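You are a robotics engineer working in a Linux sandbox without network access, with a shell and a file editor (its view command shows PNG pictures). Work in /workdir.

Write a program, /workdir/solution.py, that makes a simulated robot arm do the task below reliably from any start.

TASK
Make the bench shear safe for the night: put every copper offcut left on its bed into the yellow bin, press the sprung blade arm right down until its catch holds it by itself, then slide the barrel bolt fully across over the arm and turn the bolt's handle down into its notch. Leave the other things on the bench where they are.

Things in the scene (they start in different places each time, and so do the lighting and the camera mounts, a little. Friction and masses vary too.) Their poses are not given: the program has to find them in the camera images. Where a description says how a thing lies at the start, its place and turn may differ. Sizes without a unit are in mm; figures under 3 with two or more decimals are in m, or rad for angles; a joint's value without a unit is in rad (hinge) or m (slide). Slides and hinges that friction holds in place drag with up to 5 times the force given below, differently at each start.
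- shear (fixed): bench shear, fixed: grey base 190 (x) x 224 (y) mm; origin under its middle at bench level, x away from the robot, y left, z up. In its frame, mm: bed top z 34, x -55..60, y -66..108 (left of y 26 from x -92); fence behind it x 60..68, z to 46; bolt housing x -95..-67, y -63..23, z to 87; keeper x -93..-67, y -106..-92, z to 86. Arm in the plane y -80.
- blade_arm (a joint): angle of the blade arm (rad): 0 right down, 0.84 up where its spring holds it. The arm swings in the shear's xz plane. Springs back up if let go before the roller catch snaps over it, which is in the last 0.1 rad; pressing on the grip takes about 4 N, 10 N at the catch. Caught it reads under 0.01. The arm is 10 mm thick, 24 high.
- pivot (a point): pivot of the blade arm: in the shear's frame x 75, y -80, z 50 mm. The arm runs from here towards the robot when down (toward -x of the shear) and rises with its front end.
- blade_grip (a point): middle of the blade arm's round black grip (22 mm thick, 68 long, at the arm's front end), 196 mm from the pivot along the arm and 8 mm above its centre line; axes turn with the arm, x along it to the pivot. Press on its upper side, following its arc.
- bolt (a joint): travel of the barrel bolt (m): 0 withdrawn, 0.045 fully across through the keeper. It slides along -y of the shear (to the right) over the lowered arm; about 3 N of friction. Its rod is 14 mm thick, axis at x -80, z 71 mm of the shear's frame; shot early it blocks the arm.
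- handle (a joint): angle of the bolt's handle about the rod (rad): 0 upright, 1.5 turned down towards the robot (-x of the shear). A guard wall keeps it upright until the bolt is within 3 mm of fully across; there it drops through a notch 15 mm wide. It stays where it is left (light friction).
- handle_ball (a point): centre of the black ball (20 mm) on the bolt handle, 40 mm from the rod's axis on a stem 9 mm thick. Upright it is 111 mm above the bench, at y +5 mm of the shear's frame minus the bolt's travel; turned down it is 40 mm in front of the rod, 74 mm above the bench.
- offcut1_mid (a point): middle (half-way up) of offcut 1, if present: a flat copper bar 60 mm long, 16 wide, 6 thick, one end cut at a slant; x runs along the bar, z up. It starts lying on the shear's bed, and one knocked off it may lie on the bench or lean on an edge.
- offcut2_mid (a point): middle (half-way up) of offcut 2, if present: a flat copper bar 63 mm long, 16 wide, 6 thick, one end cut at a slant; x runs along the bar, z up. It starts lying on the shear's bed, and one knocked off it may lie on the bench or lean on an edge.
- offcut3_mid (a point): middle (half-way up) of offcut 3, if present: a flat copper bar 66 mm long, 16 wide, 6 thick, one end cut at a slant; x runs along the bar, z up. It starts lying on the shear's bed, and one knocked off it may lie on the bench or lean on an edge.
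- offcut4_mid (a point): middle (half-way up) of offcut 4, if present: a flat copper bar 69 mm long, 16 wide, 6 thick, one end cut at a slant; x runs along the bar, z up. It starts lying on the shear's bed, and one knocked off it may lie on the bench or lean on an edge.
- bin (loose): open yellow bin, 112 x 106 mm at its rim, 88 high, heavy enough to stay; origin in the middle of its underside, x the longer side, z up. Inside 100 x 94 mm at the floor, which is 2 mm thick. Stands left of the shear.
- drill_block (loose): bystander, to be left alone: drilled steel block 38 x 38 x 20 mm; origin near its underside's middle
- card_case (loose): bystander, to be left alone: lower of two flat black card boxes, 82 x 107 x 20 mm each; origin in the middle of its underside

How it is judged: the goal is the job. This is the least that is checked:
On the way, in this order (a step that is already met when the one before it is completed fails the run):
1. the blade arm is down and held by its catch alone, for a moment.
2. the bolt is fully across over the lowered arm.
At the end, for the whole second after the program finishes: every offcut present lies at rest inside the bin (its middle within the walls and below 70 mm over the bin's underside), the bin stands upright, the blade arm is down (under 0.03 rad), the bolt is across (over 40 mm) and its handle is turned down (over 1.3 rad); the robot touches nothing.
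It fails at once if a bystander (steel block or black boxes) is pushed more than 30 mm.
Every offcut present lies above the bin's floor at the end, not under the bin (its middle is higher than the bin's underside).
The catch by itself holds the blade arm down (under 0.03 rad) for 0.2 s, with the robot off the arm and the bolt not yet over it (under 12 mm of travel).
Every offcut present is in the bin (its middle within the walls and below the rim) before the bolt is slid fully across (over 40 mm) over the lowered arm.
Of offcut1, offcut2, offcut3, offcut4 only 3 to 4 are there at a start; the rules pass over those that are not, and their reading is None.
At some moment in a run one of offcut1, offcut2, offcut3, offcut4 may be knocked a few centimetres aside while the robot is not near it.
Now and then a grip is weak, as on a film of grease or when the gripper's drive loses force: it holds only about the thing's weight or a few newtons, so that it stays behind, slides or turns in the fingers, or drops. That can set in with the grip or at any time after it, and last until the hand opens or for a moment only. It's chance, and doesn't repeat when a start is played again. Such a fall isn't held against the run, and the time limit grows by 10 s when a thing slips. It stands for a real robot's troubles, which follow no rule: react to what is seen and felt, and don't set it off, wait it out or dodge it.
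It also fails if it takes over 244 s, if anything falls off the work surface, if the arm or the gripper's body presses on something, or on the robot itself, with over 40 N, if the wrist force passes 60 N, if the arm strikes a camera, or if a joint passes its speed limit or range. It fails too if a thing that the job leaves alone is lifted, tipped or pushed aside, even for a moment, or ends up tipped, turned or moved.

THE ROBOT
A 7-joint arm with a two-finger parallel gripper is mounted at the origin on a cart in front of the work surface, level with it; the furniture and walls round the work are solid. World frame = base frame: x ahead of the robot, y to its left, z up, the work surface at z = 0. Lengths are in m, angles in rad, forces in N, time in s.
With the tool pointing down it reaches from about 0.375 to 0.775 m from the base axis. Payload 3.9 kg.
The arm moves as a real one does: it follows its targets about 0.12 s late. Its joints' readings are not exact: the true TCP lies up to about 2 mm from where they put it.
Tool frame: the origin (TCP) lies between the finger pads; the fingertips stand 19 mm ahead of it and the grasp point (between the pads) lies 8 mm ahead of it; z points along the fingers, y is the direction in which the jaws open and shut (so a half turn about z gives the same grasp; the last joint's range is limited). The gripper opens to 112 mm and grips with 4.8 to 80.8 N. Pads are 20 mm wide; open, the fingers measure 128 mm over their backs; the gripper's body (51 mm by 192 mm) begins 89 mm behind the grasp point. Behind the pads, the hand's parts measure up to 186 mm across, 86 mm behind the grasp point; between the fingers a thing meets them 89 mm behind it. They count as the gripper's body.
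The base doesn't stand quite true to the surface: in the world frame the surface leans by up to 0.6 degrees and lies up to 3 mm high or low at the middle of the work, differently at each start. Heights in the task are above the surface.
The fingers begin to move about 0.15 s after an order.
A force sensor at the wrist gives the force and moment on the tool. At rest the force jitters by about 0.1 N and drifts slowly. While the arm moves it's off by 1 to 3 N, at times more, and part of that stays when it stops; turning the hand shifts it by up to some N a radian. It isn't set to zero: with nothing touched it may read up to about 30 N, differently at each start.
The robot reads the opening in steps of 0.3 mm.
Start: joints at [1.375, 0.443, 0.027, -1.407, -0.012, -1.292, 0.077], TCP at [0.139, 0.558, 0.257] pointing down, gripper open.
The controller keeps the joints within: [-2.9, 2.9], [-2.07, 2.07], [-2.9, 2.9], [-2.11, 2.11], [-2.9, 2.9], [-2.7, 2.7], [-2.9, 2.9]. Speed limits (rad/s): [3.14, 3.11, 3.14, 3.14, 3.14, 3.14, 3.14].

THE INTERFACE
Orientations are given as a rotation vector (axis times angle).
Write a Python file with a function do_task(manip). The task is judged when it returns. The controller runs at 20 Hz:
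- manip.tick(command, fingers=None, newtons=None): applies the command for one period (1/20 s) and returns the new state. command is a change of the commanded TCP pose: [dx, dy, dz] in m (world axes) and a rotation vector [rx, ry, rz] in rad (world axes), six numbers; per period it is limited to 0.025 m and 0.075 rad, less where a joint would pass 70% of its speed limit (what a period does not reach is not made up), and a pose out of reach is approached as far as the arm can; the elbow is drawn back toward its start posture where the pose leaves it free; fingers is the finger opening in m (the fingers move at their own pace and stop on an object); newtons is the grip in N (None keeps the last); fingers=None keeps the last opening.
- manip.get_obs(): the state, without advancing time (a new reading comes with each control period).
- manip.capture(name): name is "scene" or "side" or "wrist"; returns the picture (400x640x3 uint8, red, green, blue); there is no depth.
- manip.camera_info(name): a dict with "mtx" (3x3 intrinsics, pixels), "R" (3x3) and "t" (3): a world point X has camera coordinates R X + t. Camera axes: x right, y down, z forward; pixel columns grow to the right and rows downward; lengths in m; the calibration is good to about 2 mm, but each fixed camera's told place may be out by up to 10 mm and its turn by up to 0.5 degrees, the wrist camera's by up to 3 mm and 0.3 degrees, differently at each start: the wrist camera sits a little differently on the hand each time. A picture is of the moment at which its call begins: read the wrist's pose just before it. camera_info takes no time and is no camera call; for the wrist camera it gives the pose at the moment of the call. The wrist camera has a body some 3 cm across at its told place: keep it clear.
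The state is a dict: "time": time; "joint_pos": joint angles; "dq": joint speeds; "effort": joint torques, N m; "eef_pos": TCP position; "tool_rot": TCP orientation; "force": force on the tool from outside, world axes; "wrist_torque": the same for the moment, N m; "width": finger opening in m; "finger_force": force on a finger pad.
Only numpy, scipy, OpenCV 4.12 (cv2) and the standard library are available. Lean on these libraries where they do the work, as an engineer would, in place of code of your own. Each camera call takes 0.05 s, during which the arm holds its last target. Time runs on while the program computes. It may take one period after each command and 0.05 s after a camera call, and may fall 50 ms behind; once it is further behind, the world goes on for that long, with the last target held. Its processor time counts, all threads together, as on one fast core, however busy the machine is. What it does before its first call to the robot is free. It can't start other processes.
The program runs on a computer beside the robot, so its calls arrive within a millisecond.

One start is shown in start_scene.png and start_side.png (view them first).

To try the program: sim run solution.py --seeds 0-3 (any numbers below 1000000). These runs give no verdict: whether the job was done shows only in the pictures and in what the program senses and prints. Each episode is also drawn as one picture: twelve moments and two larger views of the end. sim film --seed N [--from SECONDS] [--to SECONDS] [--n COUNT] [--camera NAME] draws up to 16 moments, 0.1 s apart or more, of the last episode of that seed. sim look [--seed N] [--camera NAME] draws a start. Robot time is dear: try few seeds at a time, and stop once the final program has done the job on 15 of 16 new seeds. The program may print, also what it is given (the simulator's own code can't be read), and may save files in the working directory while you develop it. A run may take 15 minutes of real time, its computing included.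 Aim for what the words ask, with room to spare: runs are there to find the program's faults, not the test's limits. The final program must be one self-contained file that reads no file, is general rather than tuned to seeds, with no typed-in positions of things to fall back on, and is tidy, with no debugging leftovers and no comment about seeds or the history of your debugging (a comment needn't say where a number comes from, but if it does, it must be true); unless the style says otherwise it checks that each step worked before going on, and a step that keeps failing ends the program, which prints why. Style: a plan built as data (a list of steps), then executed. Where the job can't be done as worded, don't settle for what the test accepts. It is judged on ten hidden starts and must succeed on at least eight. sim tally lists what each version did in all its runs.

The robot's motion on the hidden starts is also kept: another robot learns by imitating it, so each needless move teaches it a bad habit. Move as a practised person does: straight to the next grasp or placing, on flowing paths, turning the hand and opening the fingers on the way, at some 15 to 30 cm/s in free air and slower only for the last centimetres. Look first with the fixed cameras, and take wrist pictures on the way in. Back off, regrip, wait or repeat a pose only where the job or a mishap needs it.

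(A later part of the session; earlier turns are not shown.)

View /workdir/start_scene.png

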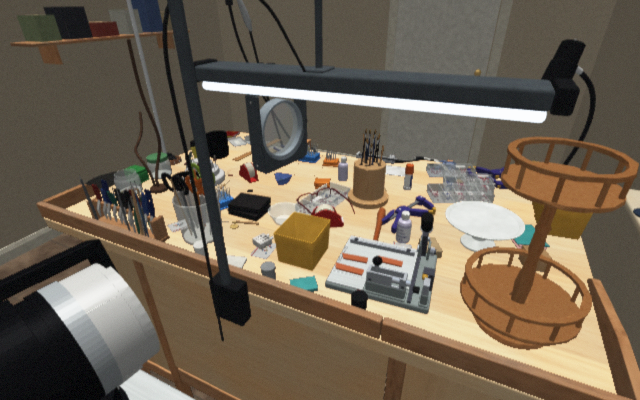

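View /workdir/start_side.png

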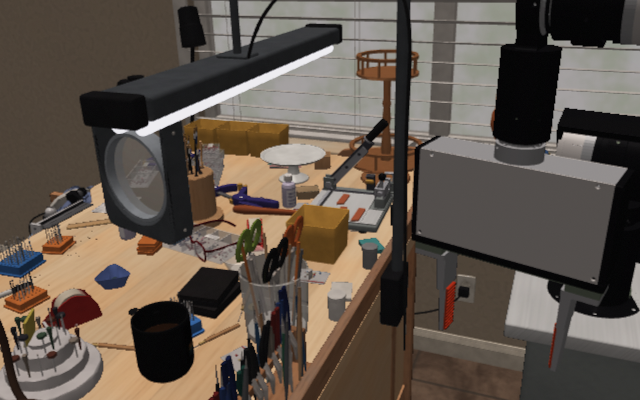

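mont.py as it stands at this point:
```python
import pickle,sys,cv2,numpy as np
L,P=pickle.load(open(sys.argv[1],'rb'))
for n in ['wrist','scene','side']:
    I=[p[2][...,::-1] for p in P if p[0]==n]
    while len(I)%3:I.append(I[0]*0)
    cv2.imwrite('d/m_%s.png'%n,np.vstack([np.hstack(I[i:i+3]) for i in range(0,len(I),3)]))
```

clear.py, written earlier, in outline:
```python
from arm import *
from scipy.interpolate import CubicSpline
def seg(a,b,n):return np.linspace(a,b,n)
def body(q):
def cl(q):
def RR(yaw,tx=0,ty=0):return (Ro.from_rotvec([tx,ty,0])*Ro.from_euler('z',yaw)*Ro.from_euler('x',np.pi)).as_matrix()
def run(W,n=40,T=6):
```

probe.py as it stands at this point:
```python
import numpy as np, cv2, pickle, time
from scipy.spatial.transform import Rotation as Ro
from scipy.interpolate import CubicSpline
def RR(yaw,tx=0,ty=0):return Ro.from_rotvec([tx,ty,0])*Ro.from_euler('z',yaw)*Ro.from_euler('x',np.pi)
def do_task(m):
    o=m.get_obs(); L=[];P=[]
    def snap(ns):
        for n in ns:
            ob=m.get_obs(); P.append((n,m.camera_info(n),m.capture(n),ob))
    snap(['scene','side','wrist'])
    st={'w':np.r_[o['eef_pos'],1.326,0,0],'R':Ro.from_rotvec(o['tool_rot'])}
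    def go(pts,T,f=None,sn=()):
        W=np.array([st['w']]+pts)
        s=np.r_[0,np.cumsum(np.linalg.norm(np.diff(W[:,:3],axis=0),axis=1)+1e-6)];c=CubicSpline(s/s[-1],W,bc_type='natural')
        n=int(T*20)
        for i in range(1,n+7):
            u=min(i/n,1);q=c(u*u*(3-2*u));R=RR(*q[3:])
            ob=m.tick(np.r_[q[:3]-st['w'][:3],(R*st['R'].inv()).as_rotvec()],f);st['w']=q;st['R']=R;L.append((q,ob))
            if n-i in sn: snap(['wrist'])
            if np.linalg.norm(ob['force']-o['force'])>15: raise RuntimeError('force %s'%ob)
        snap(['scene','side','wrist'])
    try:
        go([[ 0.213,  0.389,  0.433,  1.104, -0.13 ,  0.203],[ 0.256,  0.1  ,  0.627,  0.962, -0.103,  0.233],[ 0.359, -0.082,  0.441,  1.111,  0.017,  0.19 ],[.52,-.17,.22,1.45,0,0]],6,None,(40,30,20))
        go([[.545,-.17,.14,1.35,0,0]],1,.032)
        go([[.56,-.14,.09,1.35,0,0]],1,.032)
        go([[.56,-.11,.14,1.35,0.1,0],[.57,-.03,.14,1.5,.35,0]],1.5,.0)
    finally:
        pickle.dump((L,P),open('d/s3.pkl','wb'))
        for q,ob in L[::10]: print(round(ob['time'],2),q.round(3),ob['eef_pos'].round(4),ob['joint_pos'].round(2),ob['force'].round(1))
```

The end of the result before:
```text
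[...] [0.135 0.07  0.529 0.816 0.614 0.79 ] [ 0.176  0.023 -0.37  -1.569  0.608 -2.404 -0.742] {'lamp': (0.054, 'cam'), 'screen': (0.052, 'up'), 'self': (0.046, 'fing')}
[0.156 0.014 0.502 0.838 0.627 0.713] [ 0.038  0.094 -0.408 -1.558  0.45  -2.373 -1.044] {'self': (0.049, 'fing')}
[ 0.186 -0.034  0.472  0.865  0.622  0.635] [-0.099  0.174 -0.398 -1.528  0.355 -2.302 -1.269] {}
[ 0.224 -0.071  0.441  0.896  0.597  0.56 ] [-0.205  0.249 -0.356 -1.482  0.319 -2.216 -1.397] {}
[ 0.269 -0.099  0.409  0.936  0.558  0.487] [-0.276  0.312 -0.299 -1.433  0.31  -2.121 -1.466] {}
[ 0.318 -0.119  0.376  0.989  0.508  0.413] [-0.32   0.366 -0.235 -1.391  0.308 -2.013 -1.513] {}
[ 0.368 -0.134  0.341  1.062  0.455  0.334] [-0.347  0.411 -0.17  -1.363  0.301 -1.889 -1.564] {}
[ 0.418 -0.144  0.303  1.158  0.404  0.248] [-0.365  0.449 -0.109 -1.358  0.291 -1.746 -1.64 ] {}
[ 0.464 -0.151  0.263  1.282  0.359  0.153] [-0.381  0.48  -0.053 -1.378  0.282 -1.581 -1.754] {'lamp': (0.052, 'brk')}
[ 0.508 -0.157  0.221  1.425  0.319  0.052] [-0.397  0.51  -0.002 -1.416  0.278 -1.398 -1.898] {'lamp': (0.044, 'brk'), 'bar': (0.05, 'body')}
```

```bash
cd /workdir; python3 - <<'E'
s=open('probe.py').read()
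a=s.index("        go([[ 0.213");b=s.index("    finally")
s=s[:a]+"""        go([[.199,.438,.394,1.125,-.063,.335],[.224,.234,.583,.951,0,.36],[.25,.061,.64,.903,.131,.185],[.324,-.094,.553,.9,.212,.095],[.42,-.173,.396,1.005,.193,.143],[.53,-.16,.20,1.5,.3,0]],6,None,(44,36,28,20))
        go([[.545,-.17,.14,1.4,.3,0]],1,.032)
        go([[.56,-.11,.14,1.45,.35,-.15],[.58,-.0,.13,1.5,.45,-.35]],1.5,.0)
        go([[.56,-.11,.14,1.45,.35,-.15],[.565,-.16,.075,1.4,.36,0]],2,.032)
        w=st['w'].copy();E=[]
        for i in range(240):
            w[4]-=.0015;R=RR(*w[3:]);ob=m.tick(np.r_[0,0,0,(R*st['R'].inv()).as_rotvec()]);st['R']=R;L.append((w.copy(),ob));E.append(ob['effort'])
            if i>25 and np.abs(E[-1]-E[-10])[:3].max()>3.5: print('CONTACT',w,np.array(E[-12:]).round(1));break
        snap(['scene','side','wrist'])
"""+s[b:]
s=s.replace('s3.pkl','s6.pkl').replace("ob['force'].round(1))","ob['effort'][:3].round(1),ob['force'].round(1))")
open('probe.py','w').write(s)
E
sim run probe.py --seeds 0;python3 mont.py d/s6.pkl; python3 -c "
from clear import *
import pickle
L=pickle.load(open('d/s6.pkl','rb'))[0]
print(cl(L[-1][1]['joint_pos']))"
```

View /workdir/d/m_wrist.png

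View /workdir/d/m_scene.png

```text
seed 0: ran (16.5 s)
  peaks (forces smoothed over 0.04 s; joint_speed as a share of its limit): {'wrist_N': 1.95, 'joint_speed': 0.37}
  printed:
    CONTACT [ 5.65000000e-01 -1.60000000e-01  7.50000000e-02  1.40000000e+00
      2.88000000e-01 -5.09575021e-18] [[  9.6 -57.4   4.9   4.9  -1.8   1.    0.5]
     [  9.6 -57.4   4.7   4.9  -1.8   1.    0.5]
     [  9.6 -57.3   4.6   4.9  -1.8   1.    0.5]
     [  9.6 -57.3   4.4   4.9  -1.8   1.    0.5]
     [  9.6 -57.3   4.1   4.9  -1.8   1.    0.5]
     [  9.6 -57.3   3.8   4.9  -1.8   1.    0.5]
     [  9.6 -57.3   3.5   4.9  -1.8   1.    0.5]
     [  9.6 -57.2   3.1   4.9  -1.8   1.    0.5]
     [  9.6 -57.2   2.6   4.9  -1.8   1.    0.5]
     [  9.6 -57.2   2.    4.9  -1.8   1.    0.5]
     [  9.6 -57.2   1.4   4.9  -1.8   1.    0.5]
     [  9.6 -57.2   0.7   4.9  -1.8   1.    0.5]]
    0.2 [ 1.390e-01  5.570e-01  2.570e-01  1.326e+00 -0.000e+00  1.000e-03] [0.1392 0.5575 0.2568] [ 1.37  0.44  0.03 -1.41 -0.01 -1.29  0.08] [ -0.2 -43.7  -1.6] [ 2.4  4.9 -8.3]
    0.7 [ 0.15   0.539  0.278  1.292 -0.012  0.061] [0.1465 0.5452 0.2709] [ 1.34  0.43  0.03 -1.39  0.03 -1.34  0.05] [-12.9 -49.9   2.2] [ 1.9  5.1 -8.4]
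    1.2 [ 0.175  0.494  0.33   1.212 -0.04   0.202] [0.1698 0.5055 0.3172] [ 1.21  0.39  0.03 -1.32  0.13 -1.51 -0.01] [-13.4 -47.6   4.4] [ 3.   5.7 -8.7]
    1.7 [ 0.203  0.426  0.408  1.108 -0.065  0.356] [0.1973 0.4431 0.3893] [ 1.04  0.36  0.03 -1.2   0.25 -1.79 -0.04] [-12.  -48.3  -2.3] [ 2.7  5.1 -8.6]
    2.2 [ 0.218  0.335  0.503  1.012 -0.055  0.415] [0.2149 0.3589 0.4816] [ 0.89  0.28  0.02 -1.09  0.31 -2.06 -0.03] [-11.9 -46.9  -7.3] [ 1.9  4.8 -8.4]
    2.7 [0.226 0.213 0.596 0.942 0.015 0.341] [0.2221 0.2465 0.5772] [ 0.73  0.14 -0.03 -1.    0.31 -2.27 -0.09] [-14.8 -37.4  -8.1] [ 2.6  5.9 -9. ]
    3.2 [0.249 0.063 0.64  0.903 0.129 0.187] [0.2406 0.1006 0.6393] [ 0.48  0.03 -0.17 -0.91  0.25 -2.37 -0.44] [-17.6 -21.   -8.9] [ 2.4  4.5 -7.8]
    3.7 [ 0.307 -0.068  0.578  0.898  0.207  0.097] [ 0.2878 -0.0403  0.6058] [ 0.13  0.05 -0.36 -0.99  0.24 -2.23 -1.  ] [-13.6  10.9  -4.6] [ 2.5  4.1 -7.5]
    4.25 [ 0.376 -0.149  0.471  0.926  0.2    0.125] [ 0.3578 -0.1343  0.5041] [-0.11  0.21 -0.37 -1.12  0.24 -2.   -1.32] [-10.8   2.    6.2] [ 2.6  4.  -7.3]
    4.8 [ 0.439 -0.177  0.364  1.063  0.2    0.136] [ 0.4249 -0.1732  0.3938] [-0.22  0.36 -0.27 -1.22  0.21 -1.78 -1.48] [-11.1 -12.1   4.6] [ 2.5  4.4 -8.6]
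    5.4 [ 0.488 -0.172  0.275  1.28   0.245  0.076] [ 0.4813 -0.1745  0.2931] [-0.3   0.45 -0.15 -1.33  0.24 -1.55 -1.71] [ -8.5 -21.    1.6] [ 2.3  5.6 -9.5]
    5.9 [ 0.52  -0.163  0.218  1.446  0.286  0.019] [ 0.5148 -0.1661  0.2335] [-0.36  0.5  -0.06 -1.4   0.28 -1.39 -1.89] [-10.3 -18.4   4.3] [ 2.5  4.1 -7.6]
    6.4 [ 0.53 -0.16  0.2   1.5   0.3   0.  ] [ 0.5298 -0.1598  0.2016] [-0.39  0.53  0.   -1.43  0.29 -1.31 -1.98] [ -9.7 -21.4   4.1] [ 2.4  4.9 -8.4]
    7.05 [ 0.532 -0.162  0.191  1.484  0.3    0.   ] [ 0.5313 -0.1602  0.1981] [-0.41  0.53  0.03 -1.44  0.28 -1.3  -1.97] [-10.2 -12.8   4.5] [ 2.3  4.8 -7.1]
    7.55 [ 0.543 -0.168  0.149  1.416  0.3    0.   ] [ 0.5406 -0.1667  0.1583] [-0.42  0.59  0.04 -1.45  0.27 -1.23 -1.92] [-10.  -21.1   4.6] [ 2.9  5.1 -8.2]
    8.05 [ 0.545 -0.17   0.14   1.4    0.3    0.   ] [ 0.545  -0.1696  0.1401] [-0.43  0.62  0.05 -1.45  0.27 -1.2  -1.9 ] [-10.  -29.9   4.7] [ 2.5  5.1 -8. ]
    8.7 [ 0.554 -0.134  0.14   1.432  0.33  -0.094] [ 0.5503 -0.1484  0.1391] [-0.44  0.58  0.08 -1.52  0.3  -1.12 -1.93] [ -5.3 -56.    5.8] [ 2.4  4.1 -7.7]
    9.2 [ 0.571 -0.052  0.136  1.481  0.402 -0.264] [ 0.5672 -0.0752  0.1373] [-0.43  0.49  0.15 -1.71  0.47 -0.89 -2.06] [  9.8 -48.1   6.4] [ 2.5  4.3 -8.3]
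    9.7 [ 5.80e-01 -1.00e-03  1.30e-01  1.50e+00  4.49e-01 -3.49e-01] [ 0.5785 -0.0093  0.1307] [-0.42  0.46  0.22 -1.83  0.64 -0.72 -2.18] [  9.7 -46.3   5. ] [ 2.5  5.3 -8.2]
    10.35 [ 0.579 -0.003  0.131  1.499  0.446 -0.344] [5.798e-01 3.000e-04 1.304e-01] [-0.4   0.46  0.22 -1.84  0.67 -0.71 -2.2 ] [  9.9 -43.5  -7. ] [ 2.5  4.9 -8.1]
    10.85 [ 0.569 -0.052  0.144  1.48   0.396 -0.265] [ 0.5719 -0.0372  0.1426] [-0.39  0.46  0.16 -1.77  0.56 -0.82 -2.11] [  8.  -30.8  -6.7] [ 2.1  4.4 -8.6]
    11.35 [ 0.56  -0.115  0.137  1.446  0.348 -0.138] [ 0.5629 -0.098   0.1494] [-0.4   0.5   0.1  -1.63  0.41 -0.99 -2.01] [-11.9  -8.4  -6. ] [ 2.   4.8 -7.3]
    11.85 [ 0.563 -0.152  0.09   1.41   0.355 -0.029] [ 0.5619 -0.1468  0.1012] [-0.45  0.66  0.09 -1.5   0.32 -1.09 -1.95] [-10.1 -21.9   3.9] [ 2.2  4.4 -7.6]
    12.35 [ 0.565 -0.16   0.075  1.4    0.36  -0.   ] [ 0.5649 -0.1599  0.0755] [-0.47  0.73  0.11 -1.44  0.29 -1.12 -1.92] [ -9.8 -28.8   5. ] [ 2.5  5.1 -7.8]
    13.0 [ 0.565 -0.16   0.075  1.4    0.35  -0.   ] [ 0.5648 -0.1604  0.074 ] [-0.47  0.73  0.12 -1.45  0.28 -1.12 -1.91] [ -3.  -60.6   5. ] [ 2.6  4.8 -7.9]
    13.5 [ 0.565 -0.16   0.075  1.4    0.334 -0.   ] [ 0.5647 -0.1611  0.0756] [-0.47  0.72  0.13 -1.46  0.26 -1.11 -1.9 ] [  9.6 -57.6   5. ] [ 2.3  5.1 -8. ]
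    14.0 [ 0.565 -0.16   0.075  1.4    0.319 -0.   ] [ 0.5651 -0.1597  0.0756] [-0.46  0.71  0.13 -1.47  0.25 -1.09 -1.89] [  9.6 -57.6   5. ] [ 2.5  5.1 -7.9]
    14.5 [ 0.565 -0.16   0.075  1.4    0.304 -0.   ] [ 0.5651 -0.1597  0.0756] [-0.45  0.71  0.13 -1.47  0.23 -1.08 -1.87] [  9.6 -57.4   4.9] [ 2.5  5.  -8. ]
    15.0 [ 0.565 -0.16   0.075  1.4    0.289 -0.   ] [ 0.5654 -0.1591  0.0757] [-0.45  0.7   0.13 -1.48  0.22 -1.07 -1.86] [  9.6 -57.2   1.4] [ 2.4  4.8 -8.1]
seed 0 drawn, picture: /workdir/pics/film_8_0.png
1 run
{'lamp': (np.float64(0.014594019876427031), 'elb'), 'bar': (np.float64(0.04423089748406036), 'wmot'), 'car': (np.float64(0.12350769448740187), 'wmot'), 'screen': (np.float64(0.13550589935244142), 'up'), 'self': (np.float64(0.31497704368410684), 'body')}
```

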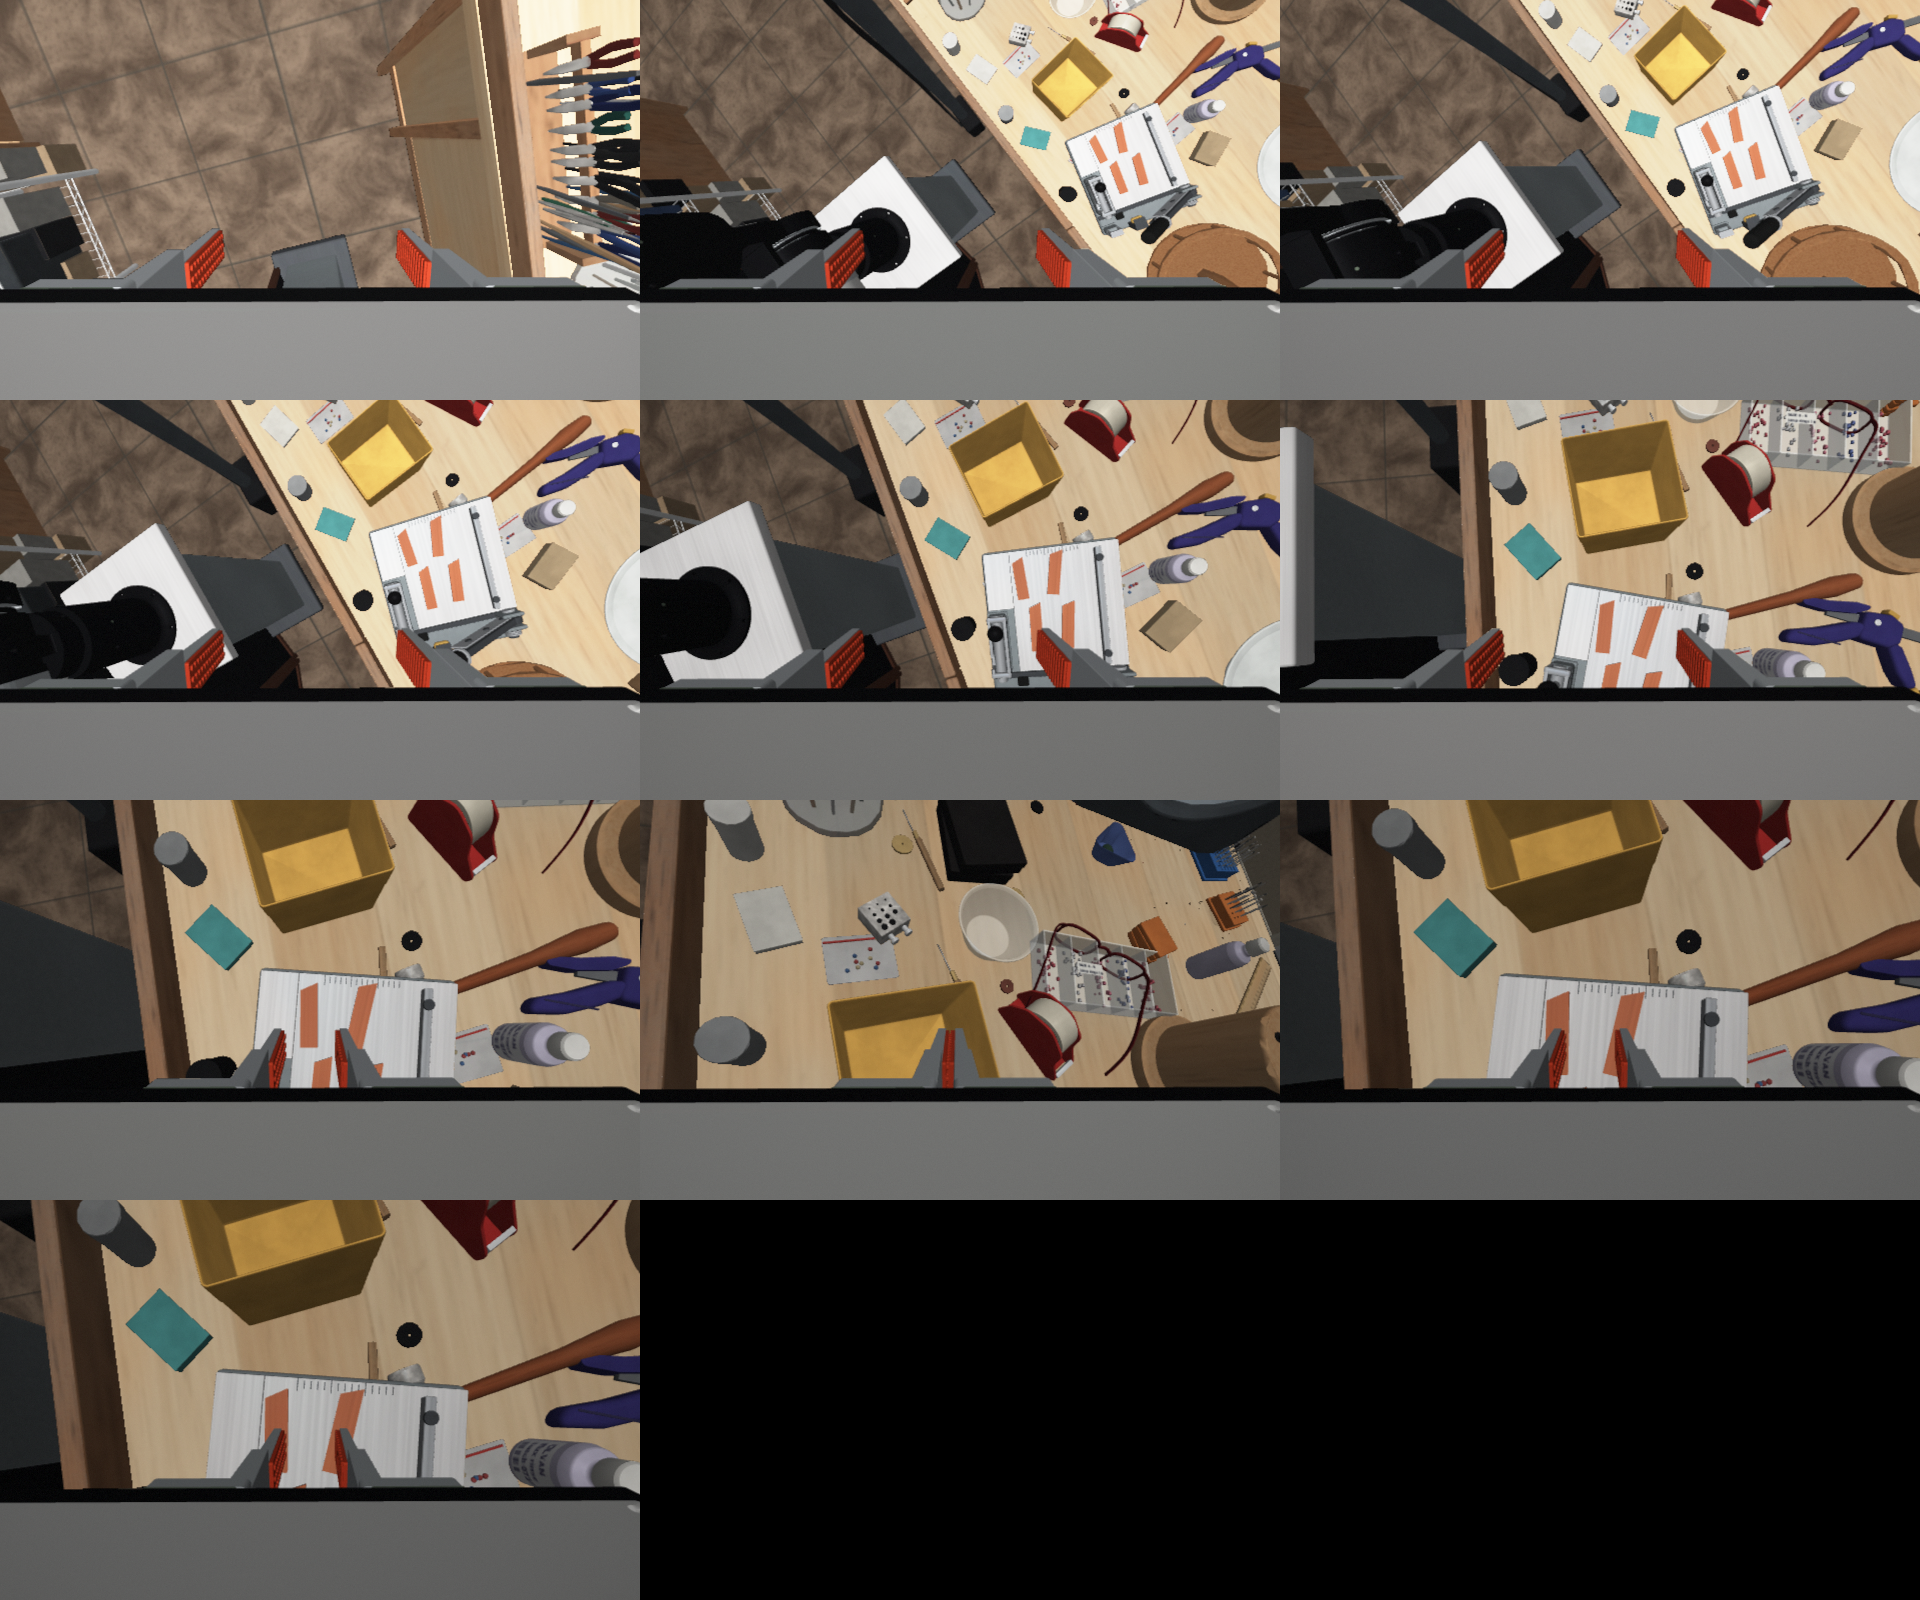

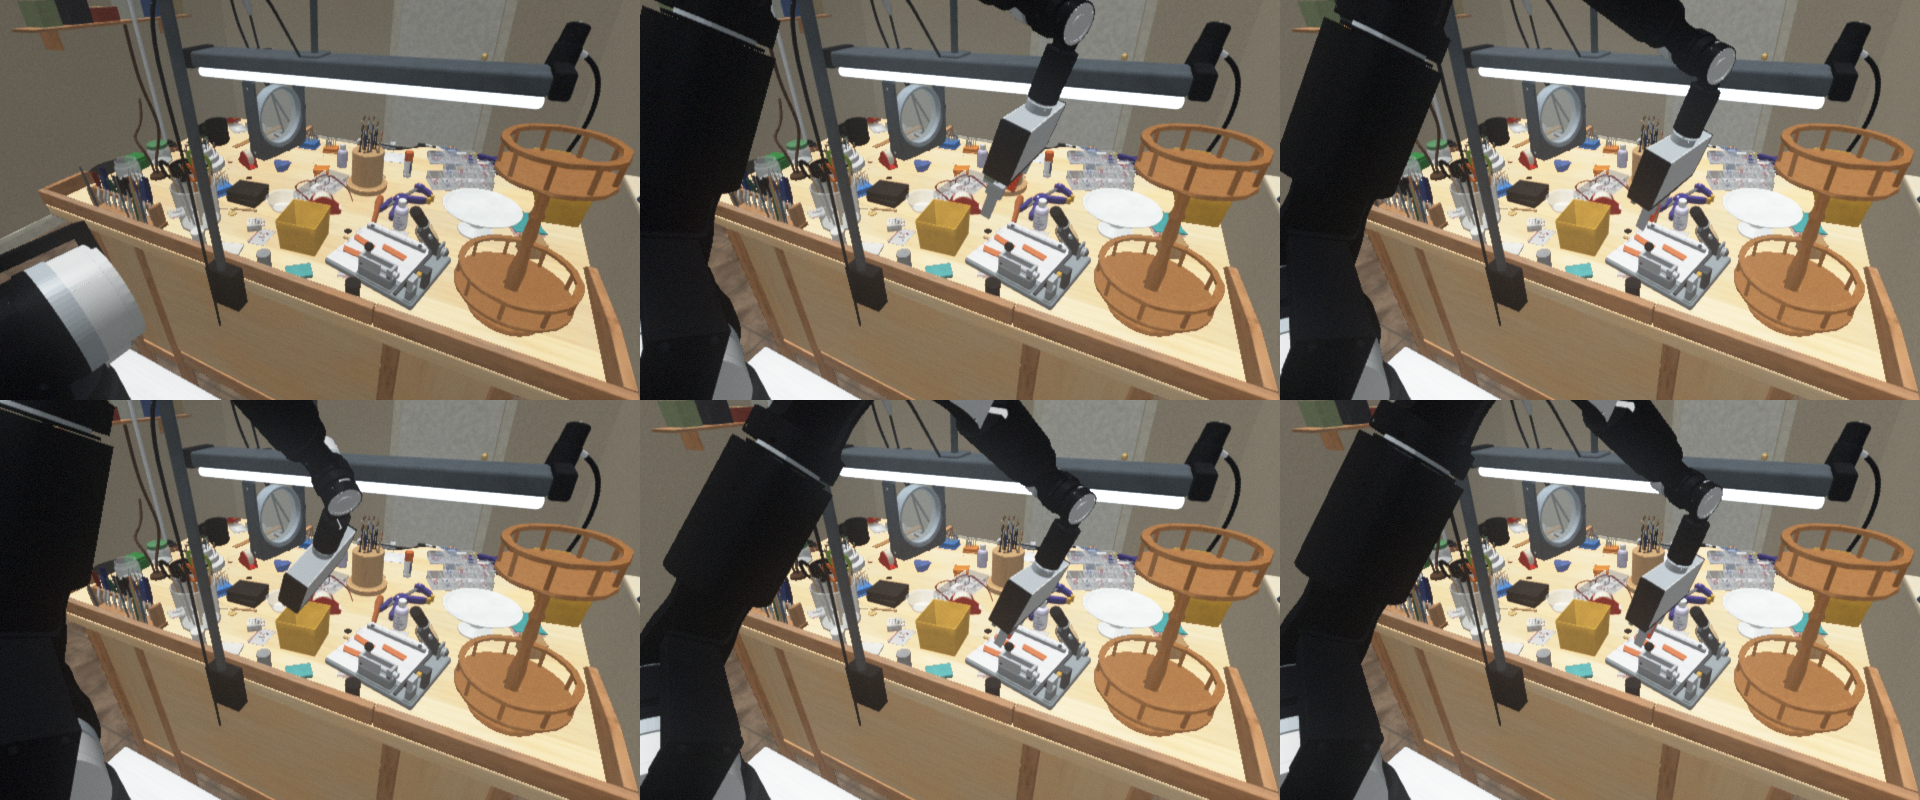

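```bash
cd /workdir; python3 - <<'E'
s=open('probe.py').read()
a=s.index("        go([[.545,-.17,.14");b=s.index("    finally")
s=s[:a]+"""        go([[.5,-.22,.25,1.5,0,0]],1,.05)
        go([[.46,-.19,.17,1.5,0,0]],1)
        go([[.43,-.17,.17,0,0,0]],2)
        go([[.53,-.15,.16,1.5,.3,0]],2,.02)
        for y,t in((-.16,.3),):
          go([[.575,y,.075,1.5,t,0]],1.2)
          w=st['w'].copy();E=[]
          for i in range(200):
            w[4]-=.0015;R=RR(*w[3:]);ob=m.tick(np.r_[0,0,0,(R*st['R'].inv()).as_rotvec()]);st['R']=R;L.append((w.copy(),ob));E.append(ob['effort'])
            if i>35 and np.abs(E[-1]-E[-8])[:2].max()>3: print('CONTACT',w,np.array(E[-8:]).round(1));break
          snap(['scene','side','wrist'])
"""+s[b:]
s=s.replace('s6.pkl','s7.pkl')
open('probe.py','w').write(s)
E
sim run probe.py --seeds 1 | grep -v '^    [0-9]\.';python3 mont.py d/s7.pkl; python3 -c "
from clear import *
import pickle
L=pickle.load(open('d/s7.pkl','rb'))[0]
print(cl(L[-1][1]['joint_pos']))"
```

View /workdir/d/m_wrist.png

```text
seed 1: ran (25.75 s)
  peaks (forces smoothed over 0.04 s; joint_speed as a share of its limit): {'wrist_N': 1.95, 'joint_speed': 0.37}
  printed:
    CONTACT [ 0.575 -0.16   0.075  1.5    0.036  0.   ] [[ 10.  -55.7  -7.9   5.1  -2.4   1.4   0.5]
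     [  9.9 -55.7  -7.9   5.1  -2.4   1.3   0.5]
     [  9.9 -55.6  -7.9   5.1  -2.4   1.4   0.5]
     [  9.9 -55.6  -7.9   5.1  -2.4   1.4   0.5]
     [ 10.  -55.6  -7.9   5.1  -2.4   1.3   0.5]
     [  9.9 -55.6  -7.9   5.1  -2.4   1.3   0.5]
     [ 10.  -55.6  -8.    5.1  -2.4   1.4   0.5]
     [ 14.2 -55.9  -7.4   4.9  -2.5   1.3   0.5]]
    10.35 [ 0.453 -0.185  0.17   1.128  0.     0.   ] [ 0.4548 -0.1863  0.1707] [-0.22  0.38 -0.11 -1.76  0.05 -1.   -1.59] [ 11.6 -37.6  -9. ] [ 1.1 -5.  -1.8]
    10.85 [ 0.442 -0.178  0.17   0.583  0.     0.   ] [ 0.4443 -0.1793  0.1706] [-0.14  0.38 -0.21 -1.77  0.09 -0.99 -1.1 ] [ 11.  -37.5  -9. ] [ 0.  -4.1 -1.6]
    11.35 [ 0.432 -0.172  0.17   0.122  0.     0.   ] [ 0.4341 -0.1725  0.1701] [-0.07  0.38 -0.29 -1.79  0.13 -0.99 -0.62] [  9.5 -42.3  -8.5] [ 0.7 -4.1 -2.1]
    11.85 [ 0.43 -0.17  0.17  0.    0.    0.  ] [ 0.4299 -0.1688  0.1704] [-0.06  0.38 -0.3  -1.8   0.13 -0.98 -0.41] [-12.2 -41.9   5.6] [ 0.  -4.7 -1.7]
    12.5 [ 0.438 -0.168  0.169  0.122  0.024  0.   ] [ 0.4328 -0.1685  0.1689] [-0.11  0.37 -0.24 -1.8   0.12 -0.98 -0.46] [-13.6 -31.4   5.5] [-0.4 -4.4 -1.8]
    13.0 [ 0.469 -0.162  0.166  0.583  0.117  0.   ] [ 0.4598 -0.165   0.1703] [-0.25  0.39 -0.09 -1.74  0.14 -1.04 -0.87] [-12.8 -10.3   6. ] [ 0.2 -5.3 -1.5]
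    13.5 [ 0.505 -0.155  0.162  1.128  0.226  0.   ] [ 0.4964 -0.158   0.1666] [-0.41  0.45  0.08 -1.64  0.17 -1.11 -1.43] [-10.9 -14.1   5.9] [ 0.2 -4.7 -2.2]
    14.0 [ 0.528 -0.15   0.16   1.476  0.295  0.   ] [ 0.5242 -0.1527  0.1636] [-0.51  0.51  0.2  -1.56  0.18 -1.17 -1.83] [ -8.6 -19.    5.1] [ 0.9 -4.9 -2.2]
    14.65 [ 0.53 -0.15  0.16  1.5   0.3   0.  ] [ 0.5299 -0.151   0.1607] [-0.51  0.53  0.2  -1.54  0.2  -1.19 -1.91] [ 10.3 -18.5  -5.8] [ 0.8 -4.8 -2.1]
    15.15 [ 0.55  -0.154  0.123  1.5    0.3    0.   ] [ 0.5439 -0.1515  0.1348] [-0.5   0.58  0.2  -1.52  0.2  -1.15 -1.92] [  9.9 -16.3  -5.9] [ 0.7 -5.1 -2.2]
    15.65 [ 0.573 -0.16   0.079  1.5    0.3    0.   ] [ 0.5694 -0.1583  0.0858] [-0.49  0.69  0.2  -1.47  0.18 -1.09 -1.92] [  9.8 -25.8  -5.2] [ 0.6 -4.6 -2.5]
    16.3 [ 0.575 -0.16   0.075  1.5    0.298  0.   ] [ 0.575  -0.1602  0.0756] [-0.48  0.71  0.19 -1.46  0.18 -1.08 -1.92] [ 10.3 -27.3  -6.2] [ 0.7 -4.6 -2.1]
    16.8 [ 0.575 -0.16   0.075  1.5    0.284  0.   ] [ 0.5768 -0.1598  0.0749] [-0.47  0.71  0.18 -1.46  0.18 -1.08 -1.92] [ 10.  -48.8  -6.3] [ 1.1 -4.8 -1.9]
    17.3 [ 0.575 -0.16   0.075  1.5    0.268  0.   ] [ 0.5752 -0.1597  0.0753] [-0.46  0.71  0.17 -1.47  0.17 -1.07 -1.91] [ 10.  -56.9  -6.4] [ 0.8 -4.6 -2.2]
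    17.8 [ 0.575 -0.16   0.075  1.5    0.253  0.   ] [ 0.5752 -0.1597  0.0756] [-0.44  0.7   0.16 -1.48  0.16 -1.06 -1.9 ] [ 10.  -57.2  -6.5] [ 0.7 -4.5 -2.3]
    18.3 [ 0.575 -0.16   0.075  1.5    0.238  0.   ] [ 0.5751 -0.1597  0.0756] [-0.43  0.7   0.15 -1.48  0.16 -1.05 -1.89] [ 10.  -57.1  -6.6] [ 0.9 -4.6 -2.2]
    18.8 [ 0.575 -0.16   0.075  1.5    0.223  0.   ] [ 0.5751 -0.1597  0.0756] [-0.42  0.69  0.14 -1.49  0.15 -1.04 -1.88] [ 10.  -56.9  -6.7] [ 0.9 -4.7 -2.2]
    19.3 [ 0.575 -0.16   0.075  1.5    0.208  0.   ] [ 0.5751 -0.1597  0.0756] [-0.4   0.69  0.13 -1.49  0.14 -1.03 -1.87] [ 10.  -56.8  -6.8] [ 0.9 -4.7 -2.3]
    19.8 [ 0.575 -0.16   0.075  1.5    0.193  0.   ] [ 0.5751 -0.1597  0.0756] [-0.39  0.69  0.12 -1.5   0.13 -1.02 -1.86] [ 10.  -56.7  -6.9] [ 0.9 -4.8 -2.1]
    20.3 [ 0.575 -0.16   0.075  1.5    0.178  0.   ] [ 0.5751 -0.1597  0.0756] [-0.38  0.69  0.11 -1.5   0.12 -1.01 -1.85] [ 10.  -56.6  -7. ] [ 0.7 -4.6 -2.4]
    20.8 [ 0.575 -0.16   0.075  1.5    0.163  0.   ] [ 0.5751 -0.1597  0.0756] [-0.36  0.68  0.11 -1.51  0.11 -1.01 -1.84] [ 10.  -56.4  -7.1] [ 0.8 -4.8 -2.1]
    21.3 [ 0.575 -0.16   0.075  1.5    0.148  0.   ] [ 0.5751 -0.1597  0.0756] [-0.35  0.68  0.1  -1.51  0.1  -1.   -1.83] [  9.9 -56.4  -7.2] [ 0.9 -4.6 -2.1]
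    21.8 [ 0.575 -0.16   0.075  1.5    0.133  0.   ] [ 0.5751 -0.1597  0.0756] [-0.34  0.68  0.09 -1.51  0.09 -0.99 -1.82] [  9.9 -56.2  -7.3] [ 0.9 -4.5 -2. ]
    22.3 [ 0.575 -0.16   0.075  1.5    0.118  0.   ] [ 0.5751 -0.1597  0.0756] [-0.32  0.68  0.08 -1.52  0.08 -0.98 -1.81] [ 10.  -56.1  -7.4] [ 0.9 -4.5 -2. ]
    22.8 [ 0.575 -0.16   0.075  1.5    0.103  0.   ] [ 0.5751 -0.1597  0.0756] [-0.31  0.67  0.07 -1.52  0.07 -0.97 -1.8 ] [  9.9 -56.   -7.5] [ 0.8 -4.4 -2. ]
    23.3 [ 0.575 -0.16   0.075  1.5    0.088  0.   ] [ 0.5751 -0.1597  0.0756] [-0.3   0.67  0.06 -1.53  0.06 -0.96 -1.78] [ 10.  -55.9  -7.6] [ 0.9 -4.4 -2. ]
    23.8 [ 0.575 -0.16   0.075  1.5    0.073  0.   ] [ 0.5751 -0.1597  0.0756] [-0.28  0.67  0.06 -1.53  0.05 -0.96 -1.77] [  9.9 -55.8  -7.7] [ 0.9 -4.5 -2. ]
    24.3 [ 0.575 -0.16   0.075  1.5    0.058  0.   ] [ 0.5751 -0.1597  0.0756] [-0.27  0.67  0.05 -1.54  0.04 -0.95 -1.76] [  9.9 -55.7  -7.8] [ 1.  -4.6 -1.9]
    24.8 [ 0.575 -0.16   0.075  1.5    0.043  0.   ] [ 0.5751 -0.1597  0.0756] [-0.26  0.67  0.04 -1.54  0.03 -0.94 -1.74] [  9.9 -55.6  -7.9] [ 0.9 -4.4 -2.2]
seed 1 drawn, picture: /workdir/pics/film_9_1.png
1 run
{'lamp': (np.float64(-0.02712212259686207), 'brk'), 'bar': (np.float64(0.05100746279665796), 'wmot'), 'car': (np.float64(0.19581352718658918), 'hand'), 'screen': (np.float64(0.12466426068791854), 'up'), 'self': (np.float64(0.3316386538810404), 'body')}
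```

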